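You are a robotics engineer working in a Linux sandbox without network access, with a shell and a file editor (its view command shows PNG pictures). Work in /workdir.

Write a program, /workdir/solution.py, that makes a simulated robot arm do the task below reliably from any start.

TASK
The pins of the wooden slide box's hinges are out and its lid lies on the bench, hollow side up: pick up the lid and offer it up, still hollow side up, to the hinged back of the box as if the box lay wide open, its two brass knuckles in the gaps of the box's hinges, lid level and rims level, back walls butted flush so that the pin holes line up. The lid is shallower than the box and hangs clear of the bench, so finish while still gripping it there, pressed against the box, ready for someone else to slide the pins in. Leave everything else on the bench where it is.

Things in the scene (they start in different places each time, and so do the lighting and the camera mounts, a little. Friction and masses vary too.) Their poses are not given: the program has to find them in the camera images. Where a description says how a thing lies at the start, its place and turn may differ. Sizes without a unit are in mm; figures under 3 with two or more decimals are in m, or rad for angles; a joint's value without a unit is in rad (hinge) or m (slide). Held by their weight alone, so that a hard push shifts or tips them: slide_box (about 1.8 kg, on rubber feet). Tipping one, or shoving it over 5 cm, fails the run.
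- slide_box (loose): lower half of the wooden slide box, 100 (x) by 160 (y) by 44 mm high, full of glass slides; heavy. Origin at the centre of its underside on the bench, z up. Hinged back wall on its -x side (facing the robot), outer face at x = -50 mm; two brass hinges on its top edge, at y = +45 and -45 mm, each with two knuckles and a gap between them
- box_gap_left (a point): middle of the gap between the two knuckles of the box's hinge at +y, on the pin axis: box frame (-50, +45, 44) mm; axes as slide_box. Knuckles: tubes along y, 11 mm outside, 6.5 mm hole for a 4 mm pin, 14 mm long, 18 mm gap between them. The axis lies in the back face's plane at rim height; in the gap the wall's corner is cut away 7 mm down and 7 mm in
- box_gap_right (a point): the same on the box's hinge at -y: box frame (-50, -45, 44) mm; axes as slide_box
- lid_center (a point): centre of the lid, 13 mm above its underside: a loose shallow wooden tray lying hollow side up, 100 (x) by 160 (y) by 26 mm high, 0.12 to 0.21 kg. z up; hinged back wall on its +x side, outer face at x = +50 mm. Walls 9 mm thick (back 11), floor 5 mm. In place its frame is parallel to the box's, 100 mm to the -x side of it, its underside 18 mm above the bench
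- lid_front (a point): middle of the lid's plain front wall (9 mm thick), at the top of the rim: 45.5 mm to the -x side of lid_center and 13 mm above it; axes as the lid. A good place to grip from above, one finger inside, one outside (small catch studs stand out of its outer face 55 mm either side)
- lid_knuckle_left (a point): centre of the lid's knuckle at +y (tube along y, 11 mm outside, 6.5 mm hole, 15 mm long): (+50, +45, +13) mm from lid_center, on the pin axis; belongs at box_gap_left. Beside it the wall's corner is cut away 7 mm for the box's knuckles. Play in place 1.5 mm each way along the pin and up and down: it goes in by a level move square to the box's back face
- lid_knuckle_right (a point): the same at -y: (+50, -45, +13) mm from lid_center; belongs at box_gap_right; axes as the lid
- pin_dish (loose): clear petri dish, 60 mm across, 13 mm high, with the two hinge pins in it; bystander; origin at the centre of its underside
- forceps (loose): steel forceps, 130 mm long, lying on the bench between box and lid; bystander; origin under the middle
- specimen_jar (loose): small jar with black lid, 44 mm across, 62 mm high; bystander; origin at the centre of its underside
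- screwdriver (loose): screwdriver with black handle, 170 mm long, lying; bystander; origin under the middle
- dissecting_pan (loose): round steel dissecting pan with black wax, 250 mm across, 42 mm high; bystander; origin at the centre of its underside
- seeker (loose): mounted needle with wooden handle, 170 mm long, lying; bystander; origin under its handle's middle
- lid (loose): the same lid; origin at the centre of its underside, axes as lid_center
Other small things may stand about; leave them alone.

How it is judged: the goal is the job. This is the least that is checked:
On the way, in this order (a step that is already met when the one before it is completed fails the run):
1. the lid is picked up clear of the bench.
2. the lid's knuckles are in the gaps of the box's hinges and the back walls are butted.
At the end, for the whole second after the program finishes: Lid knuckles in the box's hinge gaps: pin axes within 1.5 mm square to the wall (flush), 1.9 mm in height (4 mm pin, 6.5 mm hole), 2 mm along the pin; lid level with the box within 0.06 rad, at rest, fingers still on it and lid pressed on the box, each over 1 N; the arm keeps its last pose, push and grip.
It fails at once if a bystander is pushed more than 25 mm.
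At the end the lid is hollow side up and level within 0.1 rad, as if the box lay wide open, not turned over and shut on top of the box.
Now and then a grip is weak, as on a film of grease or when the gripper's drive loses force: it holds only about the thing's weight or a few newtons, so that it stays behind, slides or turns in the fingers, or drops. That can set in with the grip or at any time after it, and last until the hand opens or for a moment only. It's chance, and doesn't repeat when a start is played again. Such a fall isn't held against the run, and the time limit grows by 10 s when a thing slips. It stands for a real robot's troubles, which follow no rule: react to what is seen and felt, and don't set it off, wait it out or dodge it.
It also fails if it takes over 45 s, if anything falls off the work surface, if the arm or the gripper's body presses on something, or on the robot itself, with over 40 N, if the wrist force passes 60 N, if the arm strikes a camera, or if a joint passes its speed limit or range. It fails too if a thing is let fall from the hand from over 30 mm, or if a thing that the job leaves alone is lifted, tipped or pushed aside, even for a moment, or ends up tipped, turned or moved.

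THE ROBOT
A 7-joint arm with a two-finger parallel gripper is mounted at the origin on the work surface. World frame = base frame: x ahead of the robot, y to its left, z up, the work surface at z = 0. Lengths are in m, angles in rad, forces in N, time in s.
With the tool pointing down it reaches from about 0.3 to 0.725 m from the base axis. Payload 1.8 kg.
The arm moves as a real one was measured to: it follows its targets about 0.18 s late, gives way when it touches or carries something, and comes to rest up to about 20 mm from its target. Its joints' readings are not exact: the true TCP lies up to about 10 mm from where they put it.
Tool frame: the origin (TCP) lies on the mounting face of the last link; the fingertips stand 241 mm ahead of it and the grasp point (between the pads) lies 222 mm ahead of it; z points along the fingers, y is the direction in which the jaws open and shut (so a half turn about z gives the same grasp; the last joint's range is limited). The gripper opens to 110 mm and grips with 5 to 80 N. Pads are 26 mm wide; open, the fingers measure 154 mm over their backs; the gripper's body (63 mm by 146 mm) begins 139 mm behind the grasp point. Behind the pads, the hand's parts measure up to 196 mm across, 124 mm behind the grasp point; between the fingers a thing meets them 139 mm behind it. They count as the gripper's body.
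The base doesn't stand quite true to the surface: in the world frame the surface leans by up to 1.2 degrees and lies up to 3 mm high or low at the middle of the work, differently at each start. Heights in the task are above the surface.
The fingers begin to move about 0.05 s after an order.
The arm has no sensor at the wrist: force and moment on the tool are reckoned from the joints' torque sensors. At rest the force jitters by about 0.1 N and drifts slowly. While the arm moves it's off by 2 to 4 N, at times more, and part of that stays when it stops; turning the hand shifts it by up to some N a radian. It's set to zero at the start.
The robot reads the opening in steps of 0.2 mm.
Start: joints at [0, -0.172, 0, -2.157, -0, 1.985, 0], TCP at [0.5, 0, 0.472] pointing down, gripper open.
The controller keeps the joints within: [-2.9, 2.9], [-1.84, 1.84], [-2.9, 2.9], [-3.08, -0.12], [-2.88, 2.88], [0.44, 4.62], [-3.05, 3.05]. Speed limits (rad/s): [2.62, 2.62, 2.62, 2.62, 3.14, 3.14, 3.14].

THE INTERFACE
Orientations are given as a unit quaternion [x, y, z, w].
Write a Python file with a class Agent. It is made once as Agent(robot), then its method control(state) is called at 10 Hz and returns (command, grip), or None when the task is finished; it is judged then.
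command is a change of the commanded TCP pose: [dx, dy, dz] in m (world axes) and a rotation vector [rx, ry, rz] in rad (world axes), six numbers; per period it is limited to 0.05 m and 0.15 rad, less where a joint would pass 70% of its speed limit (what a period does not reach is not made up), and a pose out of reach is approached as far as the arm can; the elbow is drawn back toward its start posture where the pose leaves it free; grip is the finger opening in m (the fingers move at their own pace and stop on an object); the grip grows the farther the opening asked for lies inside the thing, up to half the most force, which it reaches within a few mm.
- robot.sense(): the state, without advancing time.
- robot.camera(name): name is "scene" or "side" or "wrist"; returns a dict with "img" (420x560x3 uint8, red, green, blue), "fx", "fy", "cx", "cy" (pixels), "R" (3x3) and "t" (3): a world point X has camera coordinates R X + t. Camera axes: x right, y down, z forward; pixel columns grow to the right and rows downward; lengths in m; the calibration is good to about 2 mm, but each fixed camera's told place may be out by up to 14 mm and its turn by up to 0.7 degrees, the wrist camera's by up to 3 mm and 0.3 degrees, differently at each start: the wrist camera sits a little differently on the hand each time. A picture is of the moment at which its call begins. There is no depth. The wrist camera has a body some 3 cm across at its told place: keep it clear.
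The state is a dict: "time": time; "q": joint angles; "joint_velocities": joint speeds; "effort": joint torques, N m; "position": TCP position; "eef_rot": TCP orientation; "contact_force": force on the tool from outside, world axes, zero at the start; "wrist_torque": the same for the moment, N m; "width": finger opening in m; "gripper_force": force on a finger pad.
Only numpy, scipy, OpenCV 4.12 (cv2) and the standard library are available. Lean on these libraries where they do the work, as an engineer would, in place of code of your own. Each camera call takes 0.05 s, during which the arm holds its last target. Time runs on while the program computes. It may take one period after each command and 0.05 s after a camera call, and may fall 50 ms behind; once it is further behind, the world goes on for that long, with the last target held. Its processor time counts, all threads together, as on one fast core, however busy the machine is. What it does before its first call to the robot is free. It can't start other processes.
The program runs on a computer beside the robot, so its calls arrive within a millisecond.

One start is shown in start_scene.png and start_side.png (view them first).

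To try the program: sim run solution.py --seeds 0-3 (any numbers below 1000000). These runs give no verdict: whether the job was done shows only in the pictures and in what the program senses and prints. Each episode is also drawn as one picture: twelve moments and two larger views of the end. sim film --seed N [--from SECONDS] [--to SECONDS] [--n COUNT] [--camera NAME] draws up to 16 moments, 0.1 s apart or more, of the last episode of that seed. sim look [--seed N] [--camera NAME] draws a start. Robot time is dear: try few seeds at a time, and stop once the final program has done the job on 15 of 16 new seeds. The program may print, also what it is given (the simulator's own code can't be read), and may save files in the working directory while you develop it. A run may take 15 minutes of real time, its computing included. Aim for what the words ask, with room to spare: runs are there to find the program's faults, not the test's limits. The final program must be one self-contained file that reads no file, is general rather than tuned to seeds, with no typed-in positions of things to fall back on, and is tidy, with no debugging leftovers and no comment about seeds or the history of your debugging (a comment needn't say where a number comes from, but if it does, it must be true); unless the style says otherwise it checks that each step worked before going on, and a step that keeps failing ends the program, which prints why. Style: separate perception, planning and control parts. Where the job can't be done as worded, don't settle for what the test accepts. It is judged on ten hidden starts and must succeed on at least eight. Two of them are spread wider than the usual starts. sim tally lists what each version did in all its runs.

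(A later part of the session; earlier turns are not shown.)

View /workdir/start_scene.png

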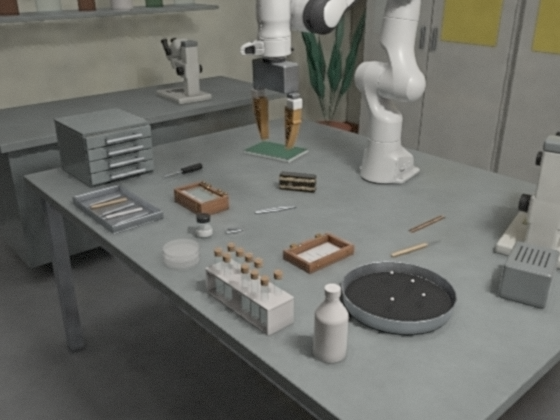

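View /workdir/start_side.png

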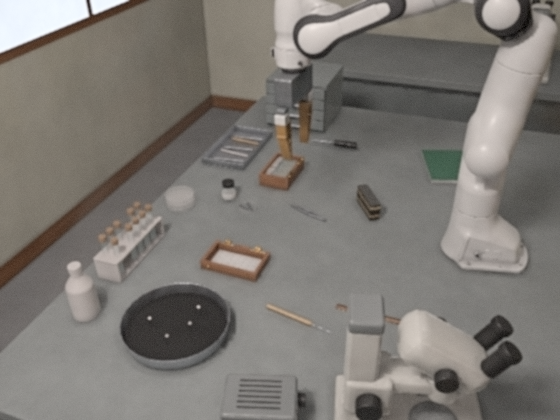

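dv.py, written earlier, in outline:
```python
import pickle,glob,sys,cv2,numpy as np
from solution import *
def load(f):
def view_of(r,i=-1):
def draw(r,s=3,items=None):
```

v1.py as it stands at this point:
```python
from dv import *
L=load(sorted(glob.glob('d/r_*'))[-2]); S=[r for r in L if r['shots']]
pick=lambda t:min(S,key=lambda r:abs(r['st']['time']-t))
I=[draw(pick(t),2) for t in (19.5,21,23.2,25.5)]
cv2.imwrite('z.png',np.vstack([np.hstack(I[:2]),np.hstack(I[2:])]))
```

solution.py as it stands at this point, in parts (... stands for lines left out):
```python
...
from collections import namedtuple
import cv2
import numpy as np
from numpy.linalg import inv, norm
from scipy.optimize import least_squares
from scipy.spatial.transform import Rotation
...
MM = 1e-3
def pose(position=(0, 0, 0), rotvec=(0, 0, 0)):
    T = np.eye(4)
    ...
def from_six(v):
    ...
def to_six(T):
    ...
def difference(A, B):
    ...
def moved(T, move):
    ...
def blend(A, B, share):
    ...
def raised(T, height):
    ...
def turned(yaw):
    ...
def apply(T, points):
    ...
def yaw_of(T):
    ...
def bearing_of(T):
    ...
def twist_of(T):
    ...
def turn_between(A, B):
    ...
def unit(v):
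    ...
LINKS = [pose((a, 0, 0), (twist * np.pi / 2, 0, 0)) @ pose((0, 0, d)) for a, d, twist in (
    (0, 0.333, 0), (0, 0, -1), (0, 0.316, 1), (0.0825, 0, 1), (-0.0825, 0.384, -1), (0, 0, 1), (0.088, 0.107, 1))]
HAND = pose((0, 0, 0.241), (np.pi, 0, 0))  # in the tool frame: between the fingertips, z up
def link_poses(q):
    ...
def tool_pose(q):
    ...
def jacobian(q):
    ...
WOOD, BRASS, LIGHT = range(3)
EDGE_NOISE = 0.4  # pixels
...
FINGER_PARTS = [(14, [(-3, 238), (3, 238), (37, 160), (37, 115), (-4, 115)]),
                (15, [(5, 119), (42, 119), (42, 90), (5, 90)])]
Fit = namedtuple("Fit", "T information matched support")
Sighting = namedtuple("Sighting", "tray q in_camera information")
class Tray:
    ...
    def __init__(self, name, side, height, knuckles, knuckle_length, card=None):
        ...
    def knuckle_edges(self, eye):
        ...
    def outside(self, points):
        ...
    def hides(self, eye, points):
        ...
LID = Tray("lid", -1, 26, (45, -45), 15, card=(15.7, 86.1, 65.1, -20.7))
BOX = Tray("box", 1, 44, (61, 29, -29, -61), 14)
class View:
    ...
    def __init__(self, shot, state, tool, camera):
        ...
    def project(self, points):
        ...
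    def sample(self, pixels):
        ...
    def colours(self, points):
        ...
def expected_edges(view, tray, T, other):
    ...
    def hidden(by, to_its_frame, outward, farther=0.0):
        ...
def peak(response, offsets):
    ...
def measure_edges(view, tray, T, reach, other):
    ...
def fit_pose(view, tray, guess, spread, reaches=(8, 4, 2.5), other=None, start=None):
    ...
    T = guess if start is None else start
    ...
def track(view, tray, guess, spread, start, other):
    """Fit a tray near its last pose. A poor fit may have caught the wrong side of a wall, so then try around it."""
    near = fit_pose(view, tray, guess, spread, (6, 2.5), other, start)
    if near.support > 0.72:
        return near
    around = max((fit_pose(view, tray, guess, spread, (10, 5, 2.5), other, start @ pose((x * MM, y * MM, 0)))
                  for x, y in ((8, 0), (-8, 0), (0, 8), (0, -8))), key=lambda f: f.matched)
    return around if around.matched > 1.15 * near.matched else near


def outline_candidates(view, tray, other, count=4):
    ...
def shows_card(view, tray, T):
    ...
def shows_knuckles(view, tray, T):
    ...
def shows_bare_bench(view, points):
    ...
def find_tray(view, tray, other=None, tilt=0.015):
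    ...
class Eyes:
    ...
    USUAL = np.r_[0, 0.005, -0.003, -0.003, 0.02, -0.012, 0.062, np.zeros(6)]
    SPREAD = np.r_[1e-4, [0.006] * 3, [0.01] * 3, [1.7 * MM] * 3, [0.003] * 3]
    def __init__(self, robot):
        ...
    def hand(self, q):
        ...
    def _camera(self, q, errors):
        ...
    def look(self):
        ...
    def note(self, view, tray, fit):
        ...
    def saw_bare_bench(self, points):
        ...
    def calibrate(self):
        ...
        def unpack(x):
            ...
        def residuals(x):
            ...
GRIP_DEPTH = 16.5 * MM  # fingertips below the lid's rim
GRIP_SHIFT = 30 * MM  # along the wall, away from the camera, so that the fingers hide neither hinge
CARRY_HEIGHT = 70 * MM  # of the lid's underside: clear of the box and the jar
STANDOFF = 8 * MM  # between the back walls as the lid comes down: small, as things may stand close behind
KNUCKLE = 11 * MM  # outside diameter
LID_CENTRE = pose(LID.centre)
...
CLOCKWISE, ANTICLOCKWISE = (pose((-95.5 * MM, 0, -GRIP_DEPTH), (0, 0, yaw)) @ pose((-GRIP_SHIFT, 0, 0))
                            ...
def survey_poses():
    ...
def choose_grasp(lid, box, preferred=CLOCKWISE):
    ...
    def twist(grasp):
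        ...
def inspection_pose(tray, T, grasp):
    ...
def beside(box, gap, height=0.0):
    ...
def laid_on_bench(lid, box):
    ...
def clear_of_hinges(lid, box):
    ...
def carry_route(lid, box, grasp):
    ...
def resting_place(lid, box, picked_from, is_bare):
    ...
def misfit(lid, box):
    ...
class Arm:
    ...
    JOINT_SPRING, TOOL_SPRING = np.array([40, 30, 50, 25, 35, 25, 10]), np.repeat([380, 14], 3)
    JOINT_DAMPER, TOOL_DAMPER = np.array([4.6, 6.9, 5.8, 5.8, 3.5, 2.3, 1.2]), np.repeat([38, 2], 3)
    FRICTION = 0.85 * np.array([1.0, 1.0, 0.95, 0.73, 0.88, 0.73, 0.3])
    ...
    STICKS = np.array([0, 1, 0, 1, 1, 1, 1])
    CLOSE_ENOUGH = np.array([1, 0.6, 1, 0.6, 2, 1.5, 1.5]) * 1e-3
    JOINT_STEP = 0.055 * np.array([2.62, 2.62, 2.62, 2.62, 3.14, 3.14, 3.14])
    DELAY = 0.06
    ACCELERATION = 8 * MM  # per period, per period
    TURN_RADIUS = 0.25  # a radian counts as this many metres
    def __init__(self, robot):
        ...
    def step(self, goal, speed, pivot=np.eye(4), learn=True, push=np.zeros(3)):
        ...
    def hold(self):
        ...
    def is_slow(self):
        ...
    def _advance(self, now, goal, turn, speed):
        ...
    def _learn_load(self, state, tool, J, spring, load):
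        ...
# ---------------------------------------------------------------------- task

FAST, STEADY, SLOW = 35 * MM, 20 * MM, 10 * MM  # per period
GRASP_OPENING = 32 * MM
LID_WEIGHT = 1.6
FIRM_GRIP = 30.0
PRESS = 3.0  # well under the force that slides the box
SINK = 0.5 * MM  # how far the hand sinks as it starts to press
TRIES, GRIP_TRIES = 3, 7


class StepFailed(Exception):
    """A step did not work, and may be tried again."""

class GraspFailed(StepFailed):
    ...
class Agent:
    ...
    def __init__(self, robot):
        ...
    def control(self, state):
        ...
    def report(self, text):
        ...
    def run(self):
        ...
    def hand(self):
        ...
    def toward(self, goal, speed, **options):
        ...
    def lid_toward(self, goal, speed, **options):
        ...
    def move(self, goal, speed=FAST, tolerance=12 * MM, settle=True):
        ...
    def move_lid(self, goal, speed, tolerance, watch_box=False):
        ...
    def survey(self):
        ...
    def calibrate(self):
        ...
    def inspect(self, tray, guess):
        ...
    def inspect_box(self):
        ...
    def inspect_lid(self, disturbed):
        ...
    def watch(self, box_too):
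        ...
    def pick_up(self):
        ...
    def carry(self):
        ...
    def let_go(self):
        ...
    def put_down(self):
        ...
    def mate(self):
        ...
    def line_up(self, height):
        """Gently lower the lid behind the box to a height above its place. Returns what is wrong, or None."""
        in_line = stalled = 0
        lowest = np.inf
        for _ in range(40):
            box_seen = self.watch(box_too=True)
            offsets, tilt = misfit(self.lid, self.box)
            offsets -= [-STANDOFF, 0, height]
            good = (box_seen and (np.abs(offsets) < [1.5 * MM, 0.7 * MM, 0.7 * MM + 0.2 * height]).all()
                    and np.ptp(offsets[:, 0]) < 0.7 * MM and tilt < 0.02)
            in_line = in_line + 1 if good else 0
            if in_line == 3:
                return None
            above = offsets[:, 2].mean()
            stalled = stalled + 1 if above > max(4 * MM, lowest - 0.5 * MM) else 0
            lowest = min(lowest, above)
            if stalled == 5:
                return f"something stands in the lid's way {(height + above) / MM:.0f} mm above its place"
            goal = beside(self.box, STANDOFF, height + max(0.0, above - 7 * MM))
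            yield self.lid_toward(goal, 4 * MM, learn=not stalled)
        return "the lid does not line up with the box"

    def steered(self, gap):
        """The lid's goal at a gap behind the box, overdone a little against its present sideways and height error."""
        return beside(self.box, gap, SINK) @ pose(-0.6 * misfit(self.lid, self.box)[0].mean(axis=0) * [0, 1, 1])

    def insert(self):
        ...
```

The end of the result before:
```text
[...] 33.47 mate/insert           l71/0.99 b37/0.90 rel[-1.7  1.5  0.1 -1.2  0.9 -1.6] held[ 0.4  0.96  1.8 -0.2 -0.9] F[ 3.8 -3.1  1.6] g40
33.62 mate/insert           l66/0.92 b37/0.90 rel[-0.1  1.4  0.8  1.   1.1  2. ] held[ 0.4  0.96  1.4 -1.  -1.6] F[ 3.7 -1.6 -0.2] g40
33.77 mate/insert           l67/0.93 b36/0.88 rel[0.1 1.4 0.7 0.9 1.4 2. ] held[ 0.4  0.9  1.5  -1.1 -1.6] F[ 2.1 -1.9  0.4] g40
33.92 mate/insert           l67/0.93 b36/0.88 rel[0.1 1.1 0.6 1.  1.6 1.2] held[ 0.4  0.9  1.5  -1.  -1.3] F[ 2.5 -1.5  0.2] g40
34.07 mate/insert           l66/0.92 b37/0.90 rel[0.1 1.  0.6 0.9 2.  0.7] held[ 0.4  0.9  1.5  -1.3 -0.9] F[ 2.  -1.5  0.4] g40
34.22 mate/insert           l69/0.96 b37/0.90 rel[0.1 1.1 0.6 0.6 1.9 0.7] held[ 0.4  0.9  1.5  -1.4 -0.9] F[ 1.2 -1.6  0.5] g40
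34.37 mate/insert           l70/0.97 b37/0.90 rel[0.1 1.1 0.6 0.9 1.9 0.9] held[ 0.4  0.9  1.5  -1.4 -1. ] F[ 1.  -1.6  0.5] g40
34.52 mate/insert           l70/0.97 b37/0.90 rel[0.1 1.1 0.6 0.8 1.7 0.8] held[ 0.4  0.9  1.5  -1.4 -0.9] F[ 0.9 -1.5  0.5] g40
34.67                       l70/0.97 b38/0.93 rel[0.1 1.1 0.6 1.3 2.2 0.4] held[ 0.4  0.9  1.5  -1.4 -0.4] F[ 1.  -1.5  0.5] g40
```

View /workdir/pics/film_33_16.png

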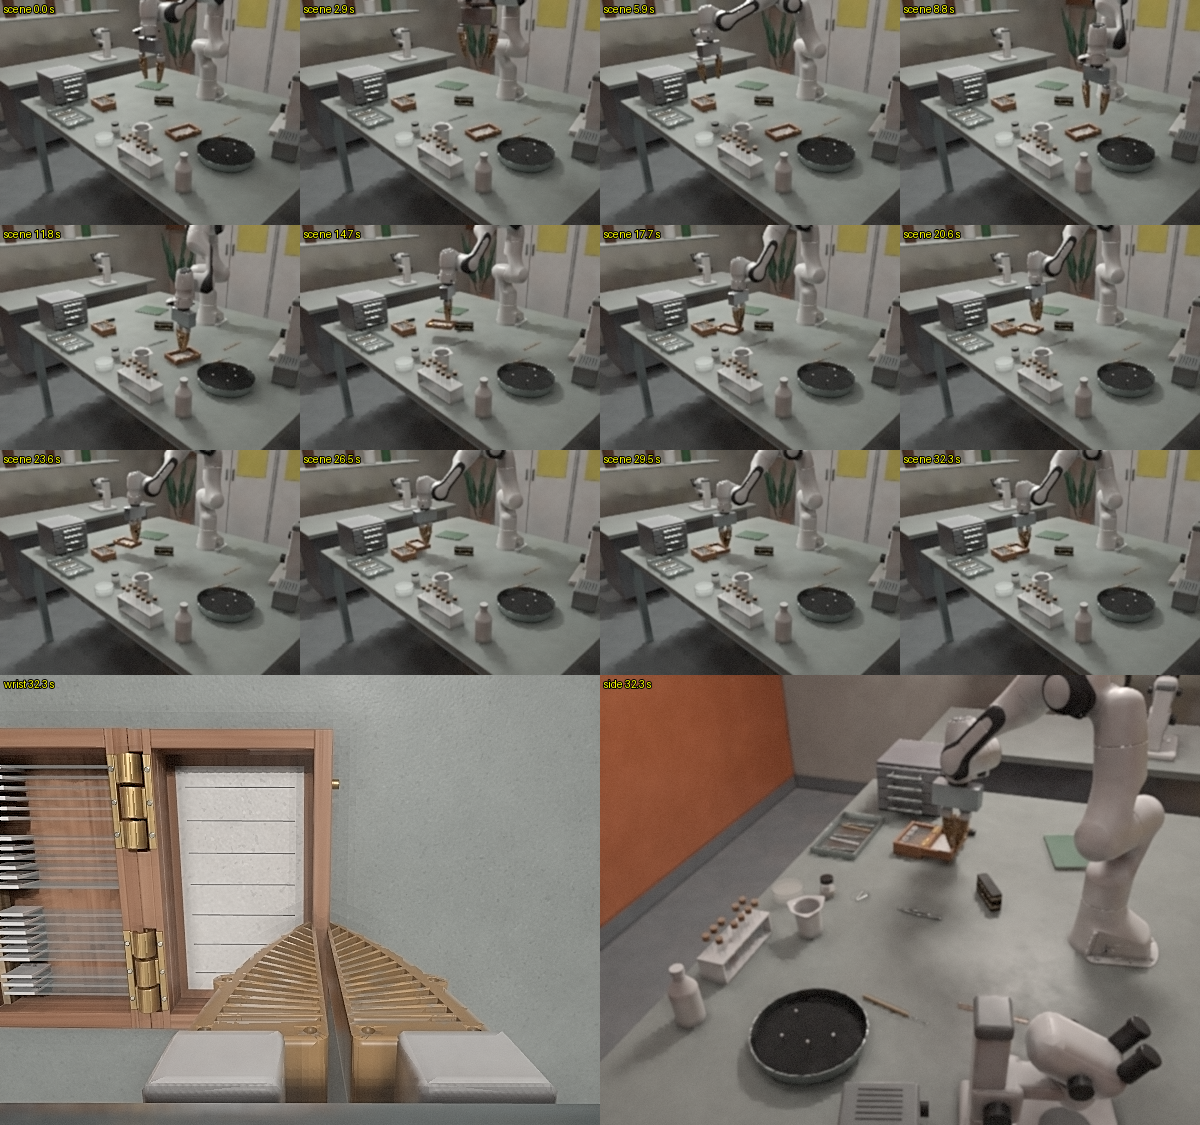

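```bash
cd /workdir && cat > v1.py <<'E'
from dv import *
F=sorted(glob.glob('d/r_*'))
for i in (-3,-2,-1):
  L=load(F[i]); print()
  for r in L:
    if r['held'] is not None and any(n=='box' for n,_ in r['fits']):
        rel=to_six(inv(r['box'])@r['lid'])*1e3
        if rel[2]>35: print('%.2f'%r['st']['time'],rel[:3],'box',to_six(inv(r['sv'])@r['box'])[:3]*1e3,' '.join('%d/%.2f(%.0f,%.0f)'%(x[2],x[3],*(to_six(inv(r['sv'])@x[0])[:2]*1e3)) for n,x in r['fits'] if n=='box'))
S=[r for r in L if r['shots']]
pick=lambda t:min(S,key=lambda r:abs(r['st']['time']-t))
I=[draw(pick(t),2) for t in (24.8,25.3)]; print([pick(t)['st']['time'] for t in (24.8,25.3)])
cv2.imwrite('z.png',np.hstack(I))
E
python3 v1.py
```

View /workdir/z.png

```text

24.07 [-33.    1.   51.2] box [-0.7 -0.1  0.8] 39/0.89(-1,0) 34/0.77(-1,-0)
24.32 [-31.   -0.5  50.6] box [-0.8 -0.1  1.1] 33/0.79(-1,-0)
24.48 [-26.3  -1.6  51.4] box [-0.6 -0.   1.3] 40/0.89(-0,-0)
24.62 [-18.   -2.5  52. ] box [-0.4 -0.2  1.4] 30/0.86(-0,-0)
24.77 [-11.5  -3.1  51.7] box [ 0.1 -0.1  1.1] 29/0.88(0,-0)
24.93 [-9.5 -2.2 50.6] box [ 0.1 -0.   0.9] 26/0.93(-0,-0) 26/0.93(0,0)
25.12 [-9.9 -1.7 50.1] box [-0.1  0.   1.1] 24/0.75(-0,0)
25.27 [-10.2  -1.6  49.1] box [-0.2 -0.1  1.1] 25/0.81(-0,-0)
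25.43 [-10.   -1.8  46.1] box [-0.3 -0.1  1.2] 23/0.77(-0,-0)
25.57 [-10.3  -2.3  43.1] box [-0.4 -0.1  1.3] 27/0.93(-0,-0)
25.73 [-9.3 -1.6 40.9] box [-0.6 -0.1  1.2] 21/0.75(-1,-0)
25.88 [-8.9 -1.5 38.2] box [-0.6 -0.   1. ] 26/0.84(-1,0)
26.02 [-9.  -1.2 35.3] box [-0.7 -0.1  0.9] 23/0.74(-1,-0)

24.21 [-31.8   2.6  52.6] box [ 0.5 -0.2  0.8] 38/0.86(1,-0) 39/0.89(1,-0)
24.46 [-31.7   2.   52.2] box [ 0.6 -0.2  0.9] 42/0.91(1,-0)
24.61 [-29.5   0.5  53.1] box [ 0.7 -0.2  0.9] 42/0.95(1,-0)
24.76 [-22.4  -1.2  53.8] box [ 0.8 -0.1  0.9] 37/0.86(1,-0)
24.91 [-14.2  -1.2  53.4] box [ 0.5 -0.2  0.8] 36/0.97(0,-0)
25.06 [-8.9 -0.7 51.1] box [ 0.3 -0.2  0.7] 32/1.00(0,-0) 31/0.97(0,-0)
25.26 [-8.4 -0.5 50.2] box [ 0.2 -0.2  0.7] 32/1.00(0,-0)
25.41 [-8.7  0.2 49. ] box [ 0.3 -0.2  0.6] 31/1.00(0,-0)
25.56 [-9.7  0.9 45.9] box [ 0.6 -0.3  0.7] 30/0.94(1,-0)
25.71 [-9.5  1.2 43.1] box [ 0.5 -0.3  0.6] 32/0.94(0,-0)
25.86 [-8.7  1.5 40.5] box [ 0.5 -0.3  0.5] 32/0.91(0,-0)
26.01 [-7.9  1.3 36.8] box [ 0.2 -0.2  1.1] 29/0.78(0,-0)

11.22 [-32.6  -1.6  53.3] box [-0.1 -0.2 -0.1] 42/0.93(-0,-0) 41/0.91(-0,-0)
11.47 [-31.9  -3.   53.5] box [-0.1 -0.3 -0.1] 41/0.91(-0,-0)
11.62 [-28.   -3.7  53.8] box [-0.3 -0.4  0.3] 43/0.93(-0,-0)
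11.77 [-19.4  -4.1  54.2] box [-0.5 -0.4  0.4] 31/0.82(-1,-0)
11.92 [-12.4  -4.7  53.2] box [ 0.1 -0.3  0.1] 23/0.68(0,-0) 24/0.69(0,-0) 23/0.59(-7,-0) 25/0.71(0,-0) 8/0.26(1,-9)
12.07 [-10.4  -4.3  51.8] box [ 0.6 -0.3 -0.1] 22/0.71(1,-0) 22/0.71(1,-0) 23/0.62(-8,-0) 25/0.76(1,-0) 6/0.20(1,-10)
12.22 [-8.2 -2.9 50.8] box [-1.6 -0.5  0.3] 20/0.65(1,-0) 22/0.69(1,-0) 24/0.67(-7,-1) 21/0.68(1,-0) 4/0.15(1,-10) 19/0.53(-5,-1) 22/0.73(0,-0) 21/0.57(-9,-1) 17/0.49(1,0) 5/0.17(1,-10)
12.42 [-4.6 -2.1 51.3] box [-5.  -0.4 -0. ] 21/0.68(1,-0) 21/0.70(1,-0) 27/0.75(-7,-0) 5/0.16(1,7) 4/0.14(1,-10)
12.57 [-4.  -1.9 50.1] box [-6.2 -0.3 -0.1] 24/0.69(-7,-0) 26/0.79(0,-0) 23/0.64(-8,-0) 17/0.53(1,0) 6/0.21(0,-10)
12.72 [-4.9 -1.2 47.1] box [-7.  -0.5 -0. ] 23/0.74(-8,-1)
12.87 [-6.8 -1.  43.9] box [-7.7 -0.5  0.1] 20/0.77(-8,-1)
13.02 [-8.5 -0.9 41.5] box [-7.4 -0.5 -0. ] 22/0.76(-7,-0)
13.17 [-13.5  -1.1  38.6] box [-3.3 -0.6  0.4] 22/0.69(-8,-1) 39/0.93(-1,-1) 22/0.79(-7,-1) 17/0.45(-3,5) 6/0.22(-11,-10)
13.32 [-15.2  -1.1  36. ] box [-1.6 -0.7  0.4] 37/0.90(-0,-1)
24.22 [-30.1  -0.9  50.8] box [-0.2 -0.7  0.1] 40/0.91(-0,-1) 39/0.91(-0,-1)
24.47 [-31.6  -1.3  52.2] box [-0.1 -0.7 -0. ] 37/0.90(0,-1)
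24.62 [-28.8  -0.4  52.9] box [-0.2 -0.7  0.2] 39/0.89(-0,-1)
24.77 [-21.2   0.8  53.8] box [-0.1 -0.7 -0.1] 28/0.85(-0,-1)
24.92 [-13.3   1.1  52.7] box [-0.1 -0.6 -0.1] 21/0.70(-0,-1) 22/0.69(0,-1) 22/0.63(-7,-1) 14/0.45(0,-1) 7/0.24(1,-10)
25.07 [-2.9  1.  49.8] box [-5.9 -0.4 -0.1] 19/0.70(1,-0) 19/0.70(1,-0) 23/0.66(-7,-1) 21/0.68(1,-0) 4/0.15(1,-11) 24/0.71(-7,-0) 20/0.71(1,-1) 19/0.54(-8,-0) 5/0.16(0,7) 6/0.22(1,-10)
25.27 [-1.4  1.5 48.6] box [-6.8 -0.7  0.3] 21/0.62(-7,-1) 18/0.67(0,-1) 22/0.63(-8,-1) 5/0.15(1,6) 4/0.16(1,-11)
25.42 [-2.   1.3 47.8] box [-7.1 -0.9  0.3] 25/0.74(-7,-1)
25.57 [-8.7  0.3 44.5] box [-3.1 -0.9  0.5] 20/0.69(-8,-1) 29/0.81(-0,-1) 21/0.64(-11,-0) 8/0.24(-7,7) 7/0.24(-10,-10)
25.72 [-12.   -0.5  41.5] box [-1.4 -0.8  0.3] 29/0.91(-0,-1)
25.87 [-13.   -0.6  39.2] box [-0.9 -0.9  0.5] 28/0.88(-1,-1)
26.02 [-12.   -0.2  37.1] box [-0.7 -0.9  0.6] 29/0.88(-0,-1)
[24.7667, 25.2667]
```

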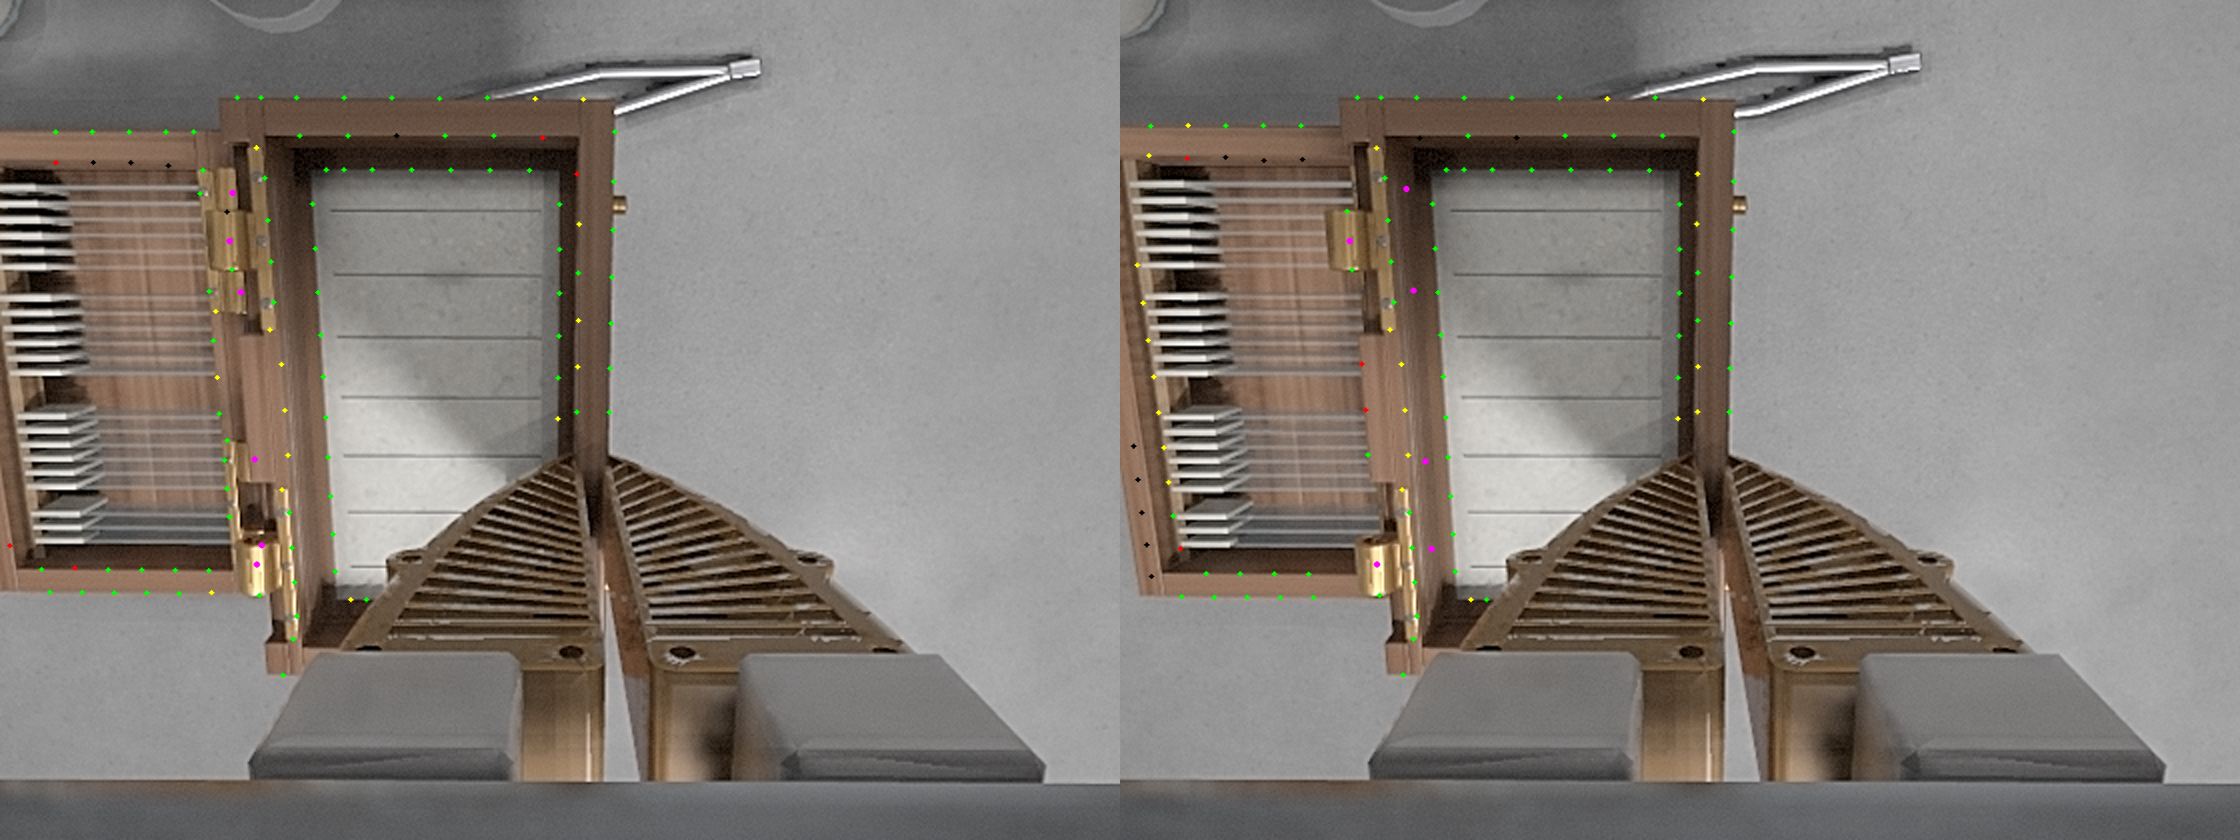

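```bash
cd /workdir && python3 - <<'E'
s=open('solution.py').read()
def rep(a,b):
    global s
    assert s.count(a)==1,(s.count(a),a)
    s=s.replace(a,b)
rep('''    return around if around.matched > 1.15 * near.matched else near
''','''    clearly_better = around.matched > 1.25 * near.matched and around.support > near.support + 0.15
    return around if clearly_better else near
''')
rep('''            goal = beside(self.box, STANDOFF, height + max(0.0, above - 7 * MM))
''','''            goal = beside(self.box, STANDOFF, height + max(0.0, above - 7 * MM))
            if above < 3 * MM:
                goal = goal @ pose((0, -STEERING * offsets[:, 1].mean(), 0))
''')
rep("@ pose(-0.6 * misfit(","@ pose(-STEERING * misfit(")
rep('''SINK = 0.5''','''STEERING = 0.6  # share of a seen error by which the goal is overdone, against the joints' sticking
SINK = 0.5''')
rep('''"""The lid's goal at a gap behind the box, overdone a little against its present sideways and height error."""''','''"""The lid's goal at a gap behind the box, steered against its present sideways and height error."""''')
open('solution.py','w').write(s)
E
awk 'length>120{print FILENAME": "FNR": "length}' solution.py; python3 -m pyflakes solution.py; sed -n '/^# -.* planning/,/^# -.* control/p;/^# -.* task/,$p' solution.py
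```

```text
# ------------------------------------------------------------------ planning

GRIP_DEPTH = 16.5 * MM  # fingertips below the lid's rim
GRIP_SHIFT = 30 * MM  # along the wall, away from the camera, so that the fingers hide neither hinge
CARRY_HEIGHT = 70 * MM  # of the lid's underside: clear of the box and the jar
STANDOFF = 8 * MM  # between the back walls as the lid comes down: small, as things may stand close behind
KNUCKLE = 11 * MM  # outside diameter
LID_CENTRE = pose(LID.centre)
# The hand's pose in the lid's frame, across the front wall, either way round.
# The camera sits off centre and sees more of the hinges with the hand turned clockwise.
CLOCKWISE, ANTICLOCKWISE = (pose((-95.5 * MM, 0, -GRIP_DEPTH), (0, 0, yaw)) @ pose((-GRIP_SHIFT, 0, 0))
                            for yaw in (-np.pi / 2, np.pi / 2))


def survey_poses():
    """High viewpoints that between them cover the bench within reach."""
    return [turned(bearing) @ pose((radius, 0, 0.38))
            for radius, bearing in ((0.56, 0), (0.56, 0.4), (0.56, -0.4), (0.42, -0.3), (0.42, 0.3))]


def choose_grasp(lid, box, preferred=CLOCKWISE):
    """The preferred grasp, unless it brings the last joint near its limit and the other does less so."""
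    def twist(grasp):
        hands = lid @ grasp, box @ grasp, inspection_pose(LID, lid, grasp), inspection_pose(BOX, box, grasp)
        return max(abs(twist_of(hand)) for hand in hands)

    return preferred if twist(preferred) < 2.7 else min((CLOCKWISE, ANTICLOCKWISE), key=twist)


def inspection_pose(tray, T, grasp):
    """A hand pose, turned as for the grasp, from which the whole tray shows ahead of the fingers."""
    return pose(apply(T, tray.centre), (0, 0, yaw_of(T @ grasp))) @ pose((-0.065, 0, 0.085))


def beside(box, gap, height=0.0):
    """The lid's pose at a gap behind the box, and at a height above its place."""
    return box @ pose((-gap, 0, height))


def laid_on_bench(lid, box):
    """The lid's pose if it lay flat on the bench right under where it is."""
    relative = inv(box) @ lid @ LID_CENTRE
    return box @ pose((*relative[:2, 3], LID.height - BOX.height), (0, 0, yaw_of(relative))) @ inv(LID_CENTRE)


def clear_of_hinges(lid, box):
    """The lid's pose, drawn straight back from the box if it is close enough to catch under the knuckles."""
    corners = apply(inv(box) @ lid, [[x, y, 0] for x in (0, -0.1) for y in (0.08, -0.08)])
    behind = corners[:, 0].mean() < 0 and abs(corners[:, 1].mean()) < 0.14
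    return pose(-box[:3, 0] * max(0.0, corners[:, 0].max() + KNUCKLE + 2 * MM)) @ lid if behind else lid


def carry_route(lid, box, grasp):
    """Lid poses from the bench to above its place: up, in toward the robot, then round to the box."""
    start = raised(laid_on_bench(lid, box), CARRY_HEIGHT)
    end = beside(box, 30 * MM, CARRY_HEIGHT + LID.height - BOX.height)
    a, b = (start @ LID_CENTRE)[:3, 3], (end @ LID_CENTRE)[:3, 3]
    if norm(b - a) < 0.12:
        return [start, end]
    via = a + 0.25 * (b - a)
    via[:2] *= min(1, norm(b[:2]) / norm(via[:2]))
    turn = turn_between(start @ grasp, end @ grasp)
    return [start, moved(start @ LID_CENTRE, np.r_[via - a, 0, 0, 0.15 * turn]) @ inv(LID_CENTRE), end]


def resting_place(lid, box, picked_from, is_bare):
    """Where to put down a slipping lid, which may be drooping: unturned, close by and clear of other things."""
    under = laid_on_bench(lid, box)
    if norm(difference(under, picked_from)[:3]) < 20 * MM:
        return picked_from
    cell = 4 * MM
    steps = np.arange(-60, 61) * cell
    shifts = np.stack(np.meshgrid(steps, steps, [0]), axis=-1)[:, :, 0]
    points = apply(under, shifts + LID.centre - [0, 0, LID.height])
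    from_box, from_old_place = BOX.outside(apply(inv(box), points)), LID.outside(apply(inv(picked_from), points))
    # Next to either half, the pictures show only its own walls and shadow.
    clutter = ~is_bare(points) & (np.minimum(from_box, from_old_place) > 25 * MM)
    # Cells in the way of the lid, with a margin all round and room for the open fingers at its front.
    in_the_way = cv2.boxFilter(clutter + 1000.0 * (from_box < 2 * MM), -1, (36, 45), anchor=(20, 22), normalize=False)
    travel = norm(shifts, axis=-1)
    allowed = (travel < 0.15) & (np.abs(norm(points, axis=-1) - 0.5) < 0.16)
    cost = travel + 8 * cell * np.sqrt(in_the_way) + ~allowed
    return under @ pose(shifts.reshape(-1, 3)[cost.argmin()])


def misfit(lid, box):
    """Offset of each lid knuckle from its gap (toward the box, along the pin, up), and the lid's tilt."""
    relative = inv(box) @ lid
    return apply(relative, LID.knuckles) - LID.knuckles, norm(relative[:2, 2])


# ------------------------------------------------------------------- control
# ---------------------------------------------------------------------- task

FAST, STEADY, SLOW = 35 * MM, 20 * MM, 10 * MM  # per period
GRASP_OPENING = 32 * MM
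LID_WEIGHT = 1.6
FIRM_GRIP = 30.0
PRESS = 3.0  # well under the force that slides the box
STEERING = 0.6  # share of a seen error by which the goal is overdone, against the joints' sticking
SINK = 0.5 * MM  # how far the hand sinks as it starts to press
TRIES, GRIP_TRIES = 3, 7


class StepFailed(Exception):
    """A step did not work, and may be tried again."""


class GraspFailed(StepFailed):
    """The lid was not caught, or is no longer held firmly."""


class Agent:
    """Runs the job as a generator that yields one command per period."""

    def __init__(self, robot):
        self.robot, self.eyes, self.arm = robot, Eyes(robot), Arm(robot)
        self.box = self.lid = None  # latest poses in the world
        self.box_surveyed = self.picked_from = None
        self.grasp = None  # the hand's planned pose in the lid's frame
        self.held = self.held_at_first = None  # the lid's seen pose in the hand's frame
        self.failed_offers = 0
        self.job = self.run()

    def control(self, state):
        return next(self.job, None)

    def report(self, text):
        print(f"{self.robot.sense()['time']:5.1f} s: {text}")

    def run(self):
        try:
            yield from self.survey()
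            yield from self.inspect_box()
            for attempt in range(GRIP_TRIES):
                try:
                    yield from self.inspect_lid(disturbed=attempt > 0)
                    yield from self.pick_up()
                    yield from self.carry()
                    yield from self.mate()
                    return
                except GraspFailed as trouble:
                    self.report(f"{trouble}; gripping afresh")
                    yield from self.let_go()
            raise StepFailed(f"no firm grip in {GRIP_TRIES} tries")
        except StepFailed as trouble:
            self.report(f"giving up: {trouble}")

    # Motion

    def hand(self):
        return self.eyes.hand(self.robot.sense()["q"])

    def toward(self, goal, speed, **options):
        """The command that takes the true hand toward a goal."""
        q = self.robot.sense()["q"]
        return self.arm.step(goal @ inv(self.eyes.hand(q)) @ tool_pose(q) @ HAND, speed, **options)

    def lid_toward(self, goal, speed, **options):
        return self.toward(goal @ inv(self.held), speed, pivot=pose(apply(self.held, LID.centre)), **options)

    def move(self, goal, speed=FAST, tolerance=12 * MM, settle=True):
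        for _ in range(70):
            left = difference(goal, self.hand())
            if norm(left[:3]) < tolerance and norm(left[3:]) < 0.04 and (not settle or self.arm.is_slow()):
                return
            yield self.toward(goal, speed)
        raise StepFailed("the hand does not reach its goal")

    def move_lid(self, goal, speed, tolerance, watch_box=False):
        """Take the held lid to the pose that goal() gives, watching the grip all the way."""
        for _ in range(60):
            self.watch(watch_box)
            left = difference(goal() @ LID_CENTRE, self.lid @ LID_CENTRE)
            if norm(left[:3]) < tolerance and norm(left[3:]) < 0.02 + 10 * tolerance:
                return
            yield self.lid_toward(goal(), speed)
        raise StepFailed("the lid does not reach its goal")

    # Finding things

    def survey(self):
        for viewpoint in survey_poses():
            yield from self.move(viewpoint)
            view = self.eyes.look()
            for tray in (BOX, LID):
                fit = find_tray(view, tray)
                if fit:
                    self.eyes.note(view, tray, fit)
            if {s.tray for s in self.eyes.sightings} == {BOX, LID}:
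                self.calibrate()
                self.grasp = choose_grasp(self.lid, self.box)
                return
        raise StepFailed("the box and the lid are not both to be seen")

    def calibrate(self):
        self.box, self.lid = self.eyes.calibrate()
        self.box_surveyed = self.box

    def inspect(self, tray, guess):
        """Take a close look at a tray that has not been touched, and calibrate with it."""
        yield from self.move(inspection_pose(tray, guess, self.grasp))
        for _ in range(TRIES):
            view = self.eyes.look()
            fit = fit_pose(view, tray, guess, (0.01, 0.006, 0.03, 0.05), (10, 6, 4, 2.5))
            if fit.support < 0.65 or not shows_knuckles(view, tray, fit.T):
                fit = find_tray(view, tray)
            if fit:
                self.eyes.note(view, tray, fit)
                self.calibrate()
                return
            yield self.arm.hold()
        raise StepFailed(f"the {tray.name} is not where it was seen")

    def inspect_box(self):
        yield from self.inspect(BOX, self.box)

    def inspect_lid(self, disturbed):
        if not disturbed:
            yield from self.inspect(LID, self.lid)
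            return
        near = inspection_pose(LID, laid_on_bench(self.lid, self.box), self.grasp)
        for viewpoint in [near, raised(near, 0.15)] + survey_poses():
            yield from self.move(viewpoint)
            fit = find_tray(self.eyes.look(), LID, (BOX, self.box), tilt=0.15)
            if fit:
                self.lid, self.grasp = fit.T, choose_grasp(fit.T, self.box, self.grasp)
                return
        raise StepFailed("the lid is nowhere to be seen hollow side up")

    def watch(self, box_too):
        """Update the poses of the held lid and, if asked, of the box. Raises GraspFailed if the lid slips."""
        state = self.robot.sense()
        self.lid = self.hand() @ self.held
        if state["width"] < 3 * MM:
            raise GraspFailed("the lid is out of the fingers")
        if state["gripper_force"] < FIRM_GRIP:
            raise GraspFailed("the grip has gone weak")
        view = self.eyes.look()
        gripped = view.hand @ self.held_at_first
        fit = fit_pose(view, LID, gripped, (3 * MM, 3 * MM, 0.015, 0.02), (5, 3, 2.5), (BOX, self.box))
        if fit.support < 0.5:
            fit = fit_pose(view, LID, view.hand @ self.held, (0.005, 0.01, 0.2, 0.05), (16, 12, 8, 4, 2.5))
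        seen = inv(view.hand) @ fit.T
        slip = to_six(seen @ inv(self.held_at_first))
        if fit.support < 0.5 or norm(slip[:3]) > 4 * MM or norm(slip[3:]) > 0.07:
            if fit.support >= 0.5:
                self.held, self.lid = seen, fit.T
            raise GraspFailed("the lid has slipped in the fingers")
        self.held = blend(self.held, seen, 0.6)
        self.lid = view.hand @ self.held
        if not box_too:
            return False
        fit = track(view, BOX, self.box_surveyed, (6 * MM, 2 * MM, 0.004, 0.015), self.box, (LID, self.lid))
        if fit.matched < 12 or fit.support < 0.5:
            return False
        self.box = blend(self.box, fit.T, 0.6)
        return True

    # Handling the lid

    def pick_up(self):
        self.arm.opening = GRASP_OPENING
        yield from self.move(self.lid @ pose((0, 0, 0.055)) @ self.grasp, STEADY, 8 * MM, settle=False)
        anchor, resting_force = self.lid, self.robot.sense()["contact_force"][2]
        for _ in range(30):
            fit = track(self.eyes.look(), LID, anchor, (5 * MM, 3 * MM, 0.01, 0.03), self.lid, (BOX, self.box))
            if fit.support < 0.45:
                raise GraspFailed("the lid is not under the hand")
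            if self.robot.sense()["contact_force"][2] - resting_force > 9:
                raise GraspFailed("the fingers have met something")
            self.lid = blend(self.lid, fit.T, 0.7)
            off = to_six(inv(self.lid @ self.grasp) @ self.hand())
            if norm(off[:2]) < 2 * MM and abs(off[2]) < 1.5 * MM and norm(off[3:]) < 0.015:
                break
            above = 0.0 if norm(off[:2]) < 6 * MM else GRIP_DEPTH + 10 * MM
            yield self.toward(self.lid @ pose((0, 0, above)) @ self.grasp, SLOW)
        else:
            raise GraspFailed("the hand does not settle on the lid")

        self.picked_from, self.arm.opening = self.lid, 0.0
        for _ in range(4):
            yield self.arm.hold()
        view = self.eyes.look()
        fit = track(view, LID, self.lid, (4 * MM, 2 * MM, 0.015, 0.02), self.lid, (BOX, self.box))
        self.held = self.held_at_first = inv(view.hand) @ fit.T
        self.arm.weight = LID_WEIGHT

    def carry(self):
        just_clear = raised(clear_of_hinges(self.lid, self.box), 10 * MM)
        yield from self.move_lid(lambda: just_clear, 5 * MM, 5 * MM)
        lifted, *way, above = carry_route(self.lid, self.box, self.grasp)
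        yield from self.move_lid(lambda: lifted, STEADY, 20 * MM)
        self.held_at_first = self.held  # the lid has now settled in the pads under its weight
        self.report("the lid is up")
        for waypoint in way:
            yield from self.move_lid(lambda: waypoint, FAST, 80 * MM)
        yield from self.move_lid(lambda: above, FAST, 8 * MM)
        for _ in range(TRIES):
            if self.watch(box_too=True):
                break
            yield self.lid_toward(above, SLOW)
        else:
            raise StepFailed("the box is not where it was seen")
        yield from self.move_lid(lambda: beside(self.box, STANDOFF, 50 * MM), SLOW, 4 * MM, watch_box=True)

    def let_go(self):
        """Put the lid down if it is still in the fingers, open them, and lift the hand clear."""
        if self.held is not None:
            yield from self.put_down()
        self.held, self.arm.weight, self.arm.opening = None, 0.0, GRASP_OPENING
        for _ in range(3):
            yield self.arm.hold()
        hand = self.hand()
        clear = raised(hand, max(0.0, self.box[2, 3] + 0.04 - hand[2, 3]))
        yield from self.move(clear, STEADY, 20 * MM, settle=False)

    def put_down(self):
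        """Lower a slipping lid onto the bench, as long as it stays in the fingers."""
        lid = self.hand() @ inv(self.grasp)
        place = resting_place(lid, self.box, self.picked_from, self.eyes.saw_bare_bench)
        for goal in (clear_of_hinges(lid, self.box), raised(place, lid[2, 3] - place[2, 3]), place):
            stalled = 0
            for _ in range(40):
                self.lid = self.hand() @ inv(self.grasp)
                left = norm(difference(goal, self.lid)[:3])
                if self.robot.sense()["width"] < 3 * MM:
                    return
                # A lid that has slid down in the fingers meets the bench early.
                stalled = stalled + 1 if left < 20 * MM and self.arm.is_slow() else 0
                if left < (3 * MM if goal is place else 8 * MM) or stalled > 3:
                    break
                yield self.toward(goal @ self.grasp, 6 * MM if goal is place else STEADY, learn=False)

    # Mating the hinges

    def mate(self):
        while True:
            trouble = ((yield from self.line_up(KNUCKLE)) or (yield from self.line_up(0.0))
                       or (yield from self.insert()))
            if trouble is None:
                return
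            self.failed_offers += 1
            if self.failed_offers == TRIES:
                raise StepFailed(f"{TRIES} offers have failed: {trouble}")
            self.report(f"{trouble}; backing off")
            height = misfit(self.lid, self.box)[0][:, 2].mean()
            for lift in (0.0, KNUCKLE):
                yield from self.move_lid(lambda: beside(self.box, STANDOFF, height + lift), 5 * MM, 2.5 * MM, True)

    def line_up(self, height):
        """Gently lower the lid behind the box to a height above its place. Returns what is wrong, or None."""
        in_line = stalled = 0
        lowest = np.inf
        for _ in range(40):
            box_seen = self.watch(box_too=True)
            offsets, tilt = misfit(self.lid, self.box)
            offsets -= [-STANDOFF, 0, height]
            good = (box_seen and (np.abs(offsets) < [1.5 * MM, 0.7 * MM, 0.7 * MM + 0.2 * height]).all()
                    and np.ptp(offsets[:, 0]) < 0.7 * MM and tilt < 0.02)
            in_line = in_line + 1 if good else 0
            if in_line == 3:
                return None
            above = offsets[:, 2].mean()
            stalled = stalled + 1 if above > max(4 * MM, lowest - 0.5 * MM) else 0
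            lowest = min(lowest, above)
            if stalled == 5:
                return f"something stands in the lid's way {(height + above) / MM:.0f} mm above its place"
            goal = beside(self.box, STANDOFF, height + max(0.0, above - 7 * MM))
            if above < 3 * MM:
                goal = goal @ pose((0, -STEERING * offsets[:, 1].mean(), 0))
            yield self.lid_toward(goal, 4 * MM, learn=not stalled)
        return "the lid does not line up with the box"

    def steered(self, gap):
        """The lid's goal at a gap behind the box, steered against its present sideways and height error."""
        return beside(self.box, gap, SINK) @ pose(-STEERING * misfit(self.lid, self.box)[0].mean(axis=0) * [0, 1, 1])

    def insert(self):
        """Move level into the hinges, then press. Returns what is wrong, or None if the lid is home."""
        inward = self.box[:3, 0]
        free_forces, gap, aim = [], STANDOFF, STANDOFF
        for _ in range(22):
            self.watch(box_too=True)
            offset = misfit(self.lid, self.box)[0].mean(axis=0)
            advancing, gap = gap + offset[0] > 0.3 * MM, -offset[0]
            if gap < 1.5 * MM:
                break
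            free_forces.append(self.robot.sense()["contact_force"] @ inward)
            aim = max(aim - 1.3 * MM, gap - 4.5 * MM, -1 * MM)
            # A blocked lid must not be taken for a heavier load.
            yield self.lid_toward(self.steered(aim), SLOW, learn=advancing and gap > 3 * MM)
        if gap > 3 * MM:
            return f"the lid stops {gap / MM:.1f} mm short"

        # The goal does not follow the box inward, so a box that gives way is not shoved along.
        depth, press, felt = self.box[:3, 3] @ inward, 0.0, []
        for step in range(20):
            press = min(press + 1, PRESS) if step < 8 else press + 0.25 * (np.mean(felt[-3:]) < 2)
            shoved = self.box[:3, 3] @ inward - depth
            yield self.lid_toward(self.steered(shoved - 1 * MM), SLOW, learn=False, push=press * inward)
            box_seen = self.watch(box_too=True)
            felt.append(np.median(free_forces) - self.robot.sense()["contact_force"] @ inward)
            offsets, tilt = misfit(self.lid, self.box)
            worst = np.abs(offsets).max(axis=0) / MM
            home = box_seen and (worst < [1.4, 1.3, 1.1]).all() and offsets[:, 0].min() > -1 * MM and tilt < 0.035
            if step >= 6 and home and np.mean(felt[-3:]) >= 2:
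                self.report(f"done: knuckles off by {worst[0]:.1f} mm square to the wall, {worst[1]:.1f} mm along "
                            f"the pin and {worst[2]:.1f} mm in height; tilt {tilt:.3f} rad; "
                            f"pressing with {np.mean(felt[-3:]):.1f} N")
                return None
        return f"the knuckles are off by {worst.round(1)} mm under {np.mean(felt[-3:]):.1f} N"
```

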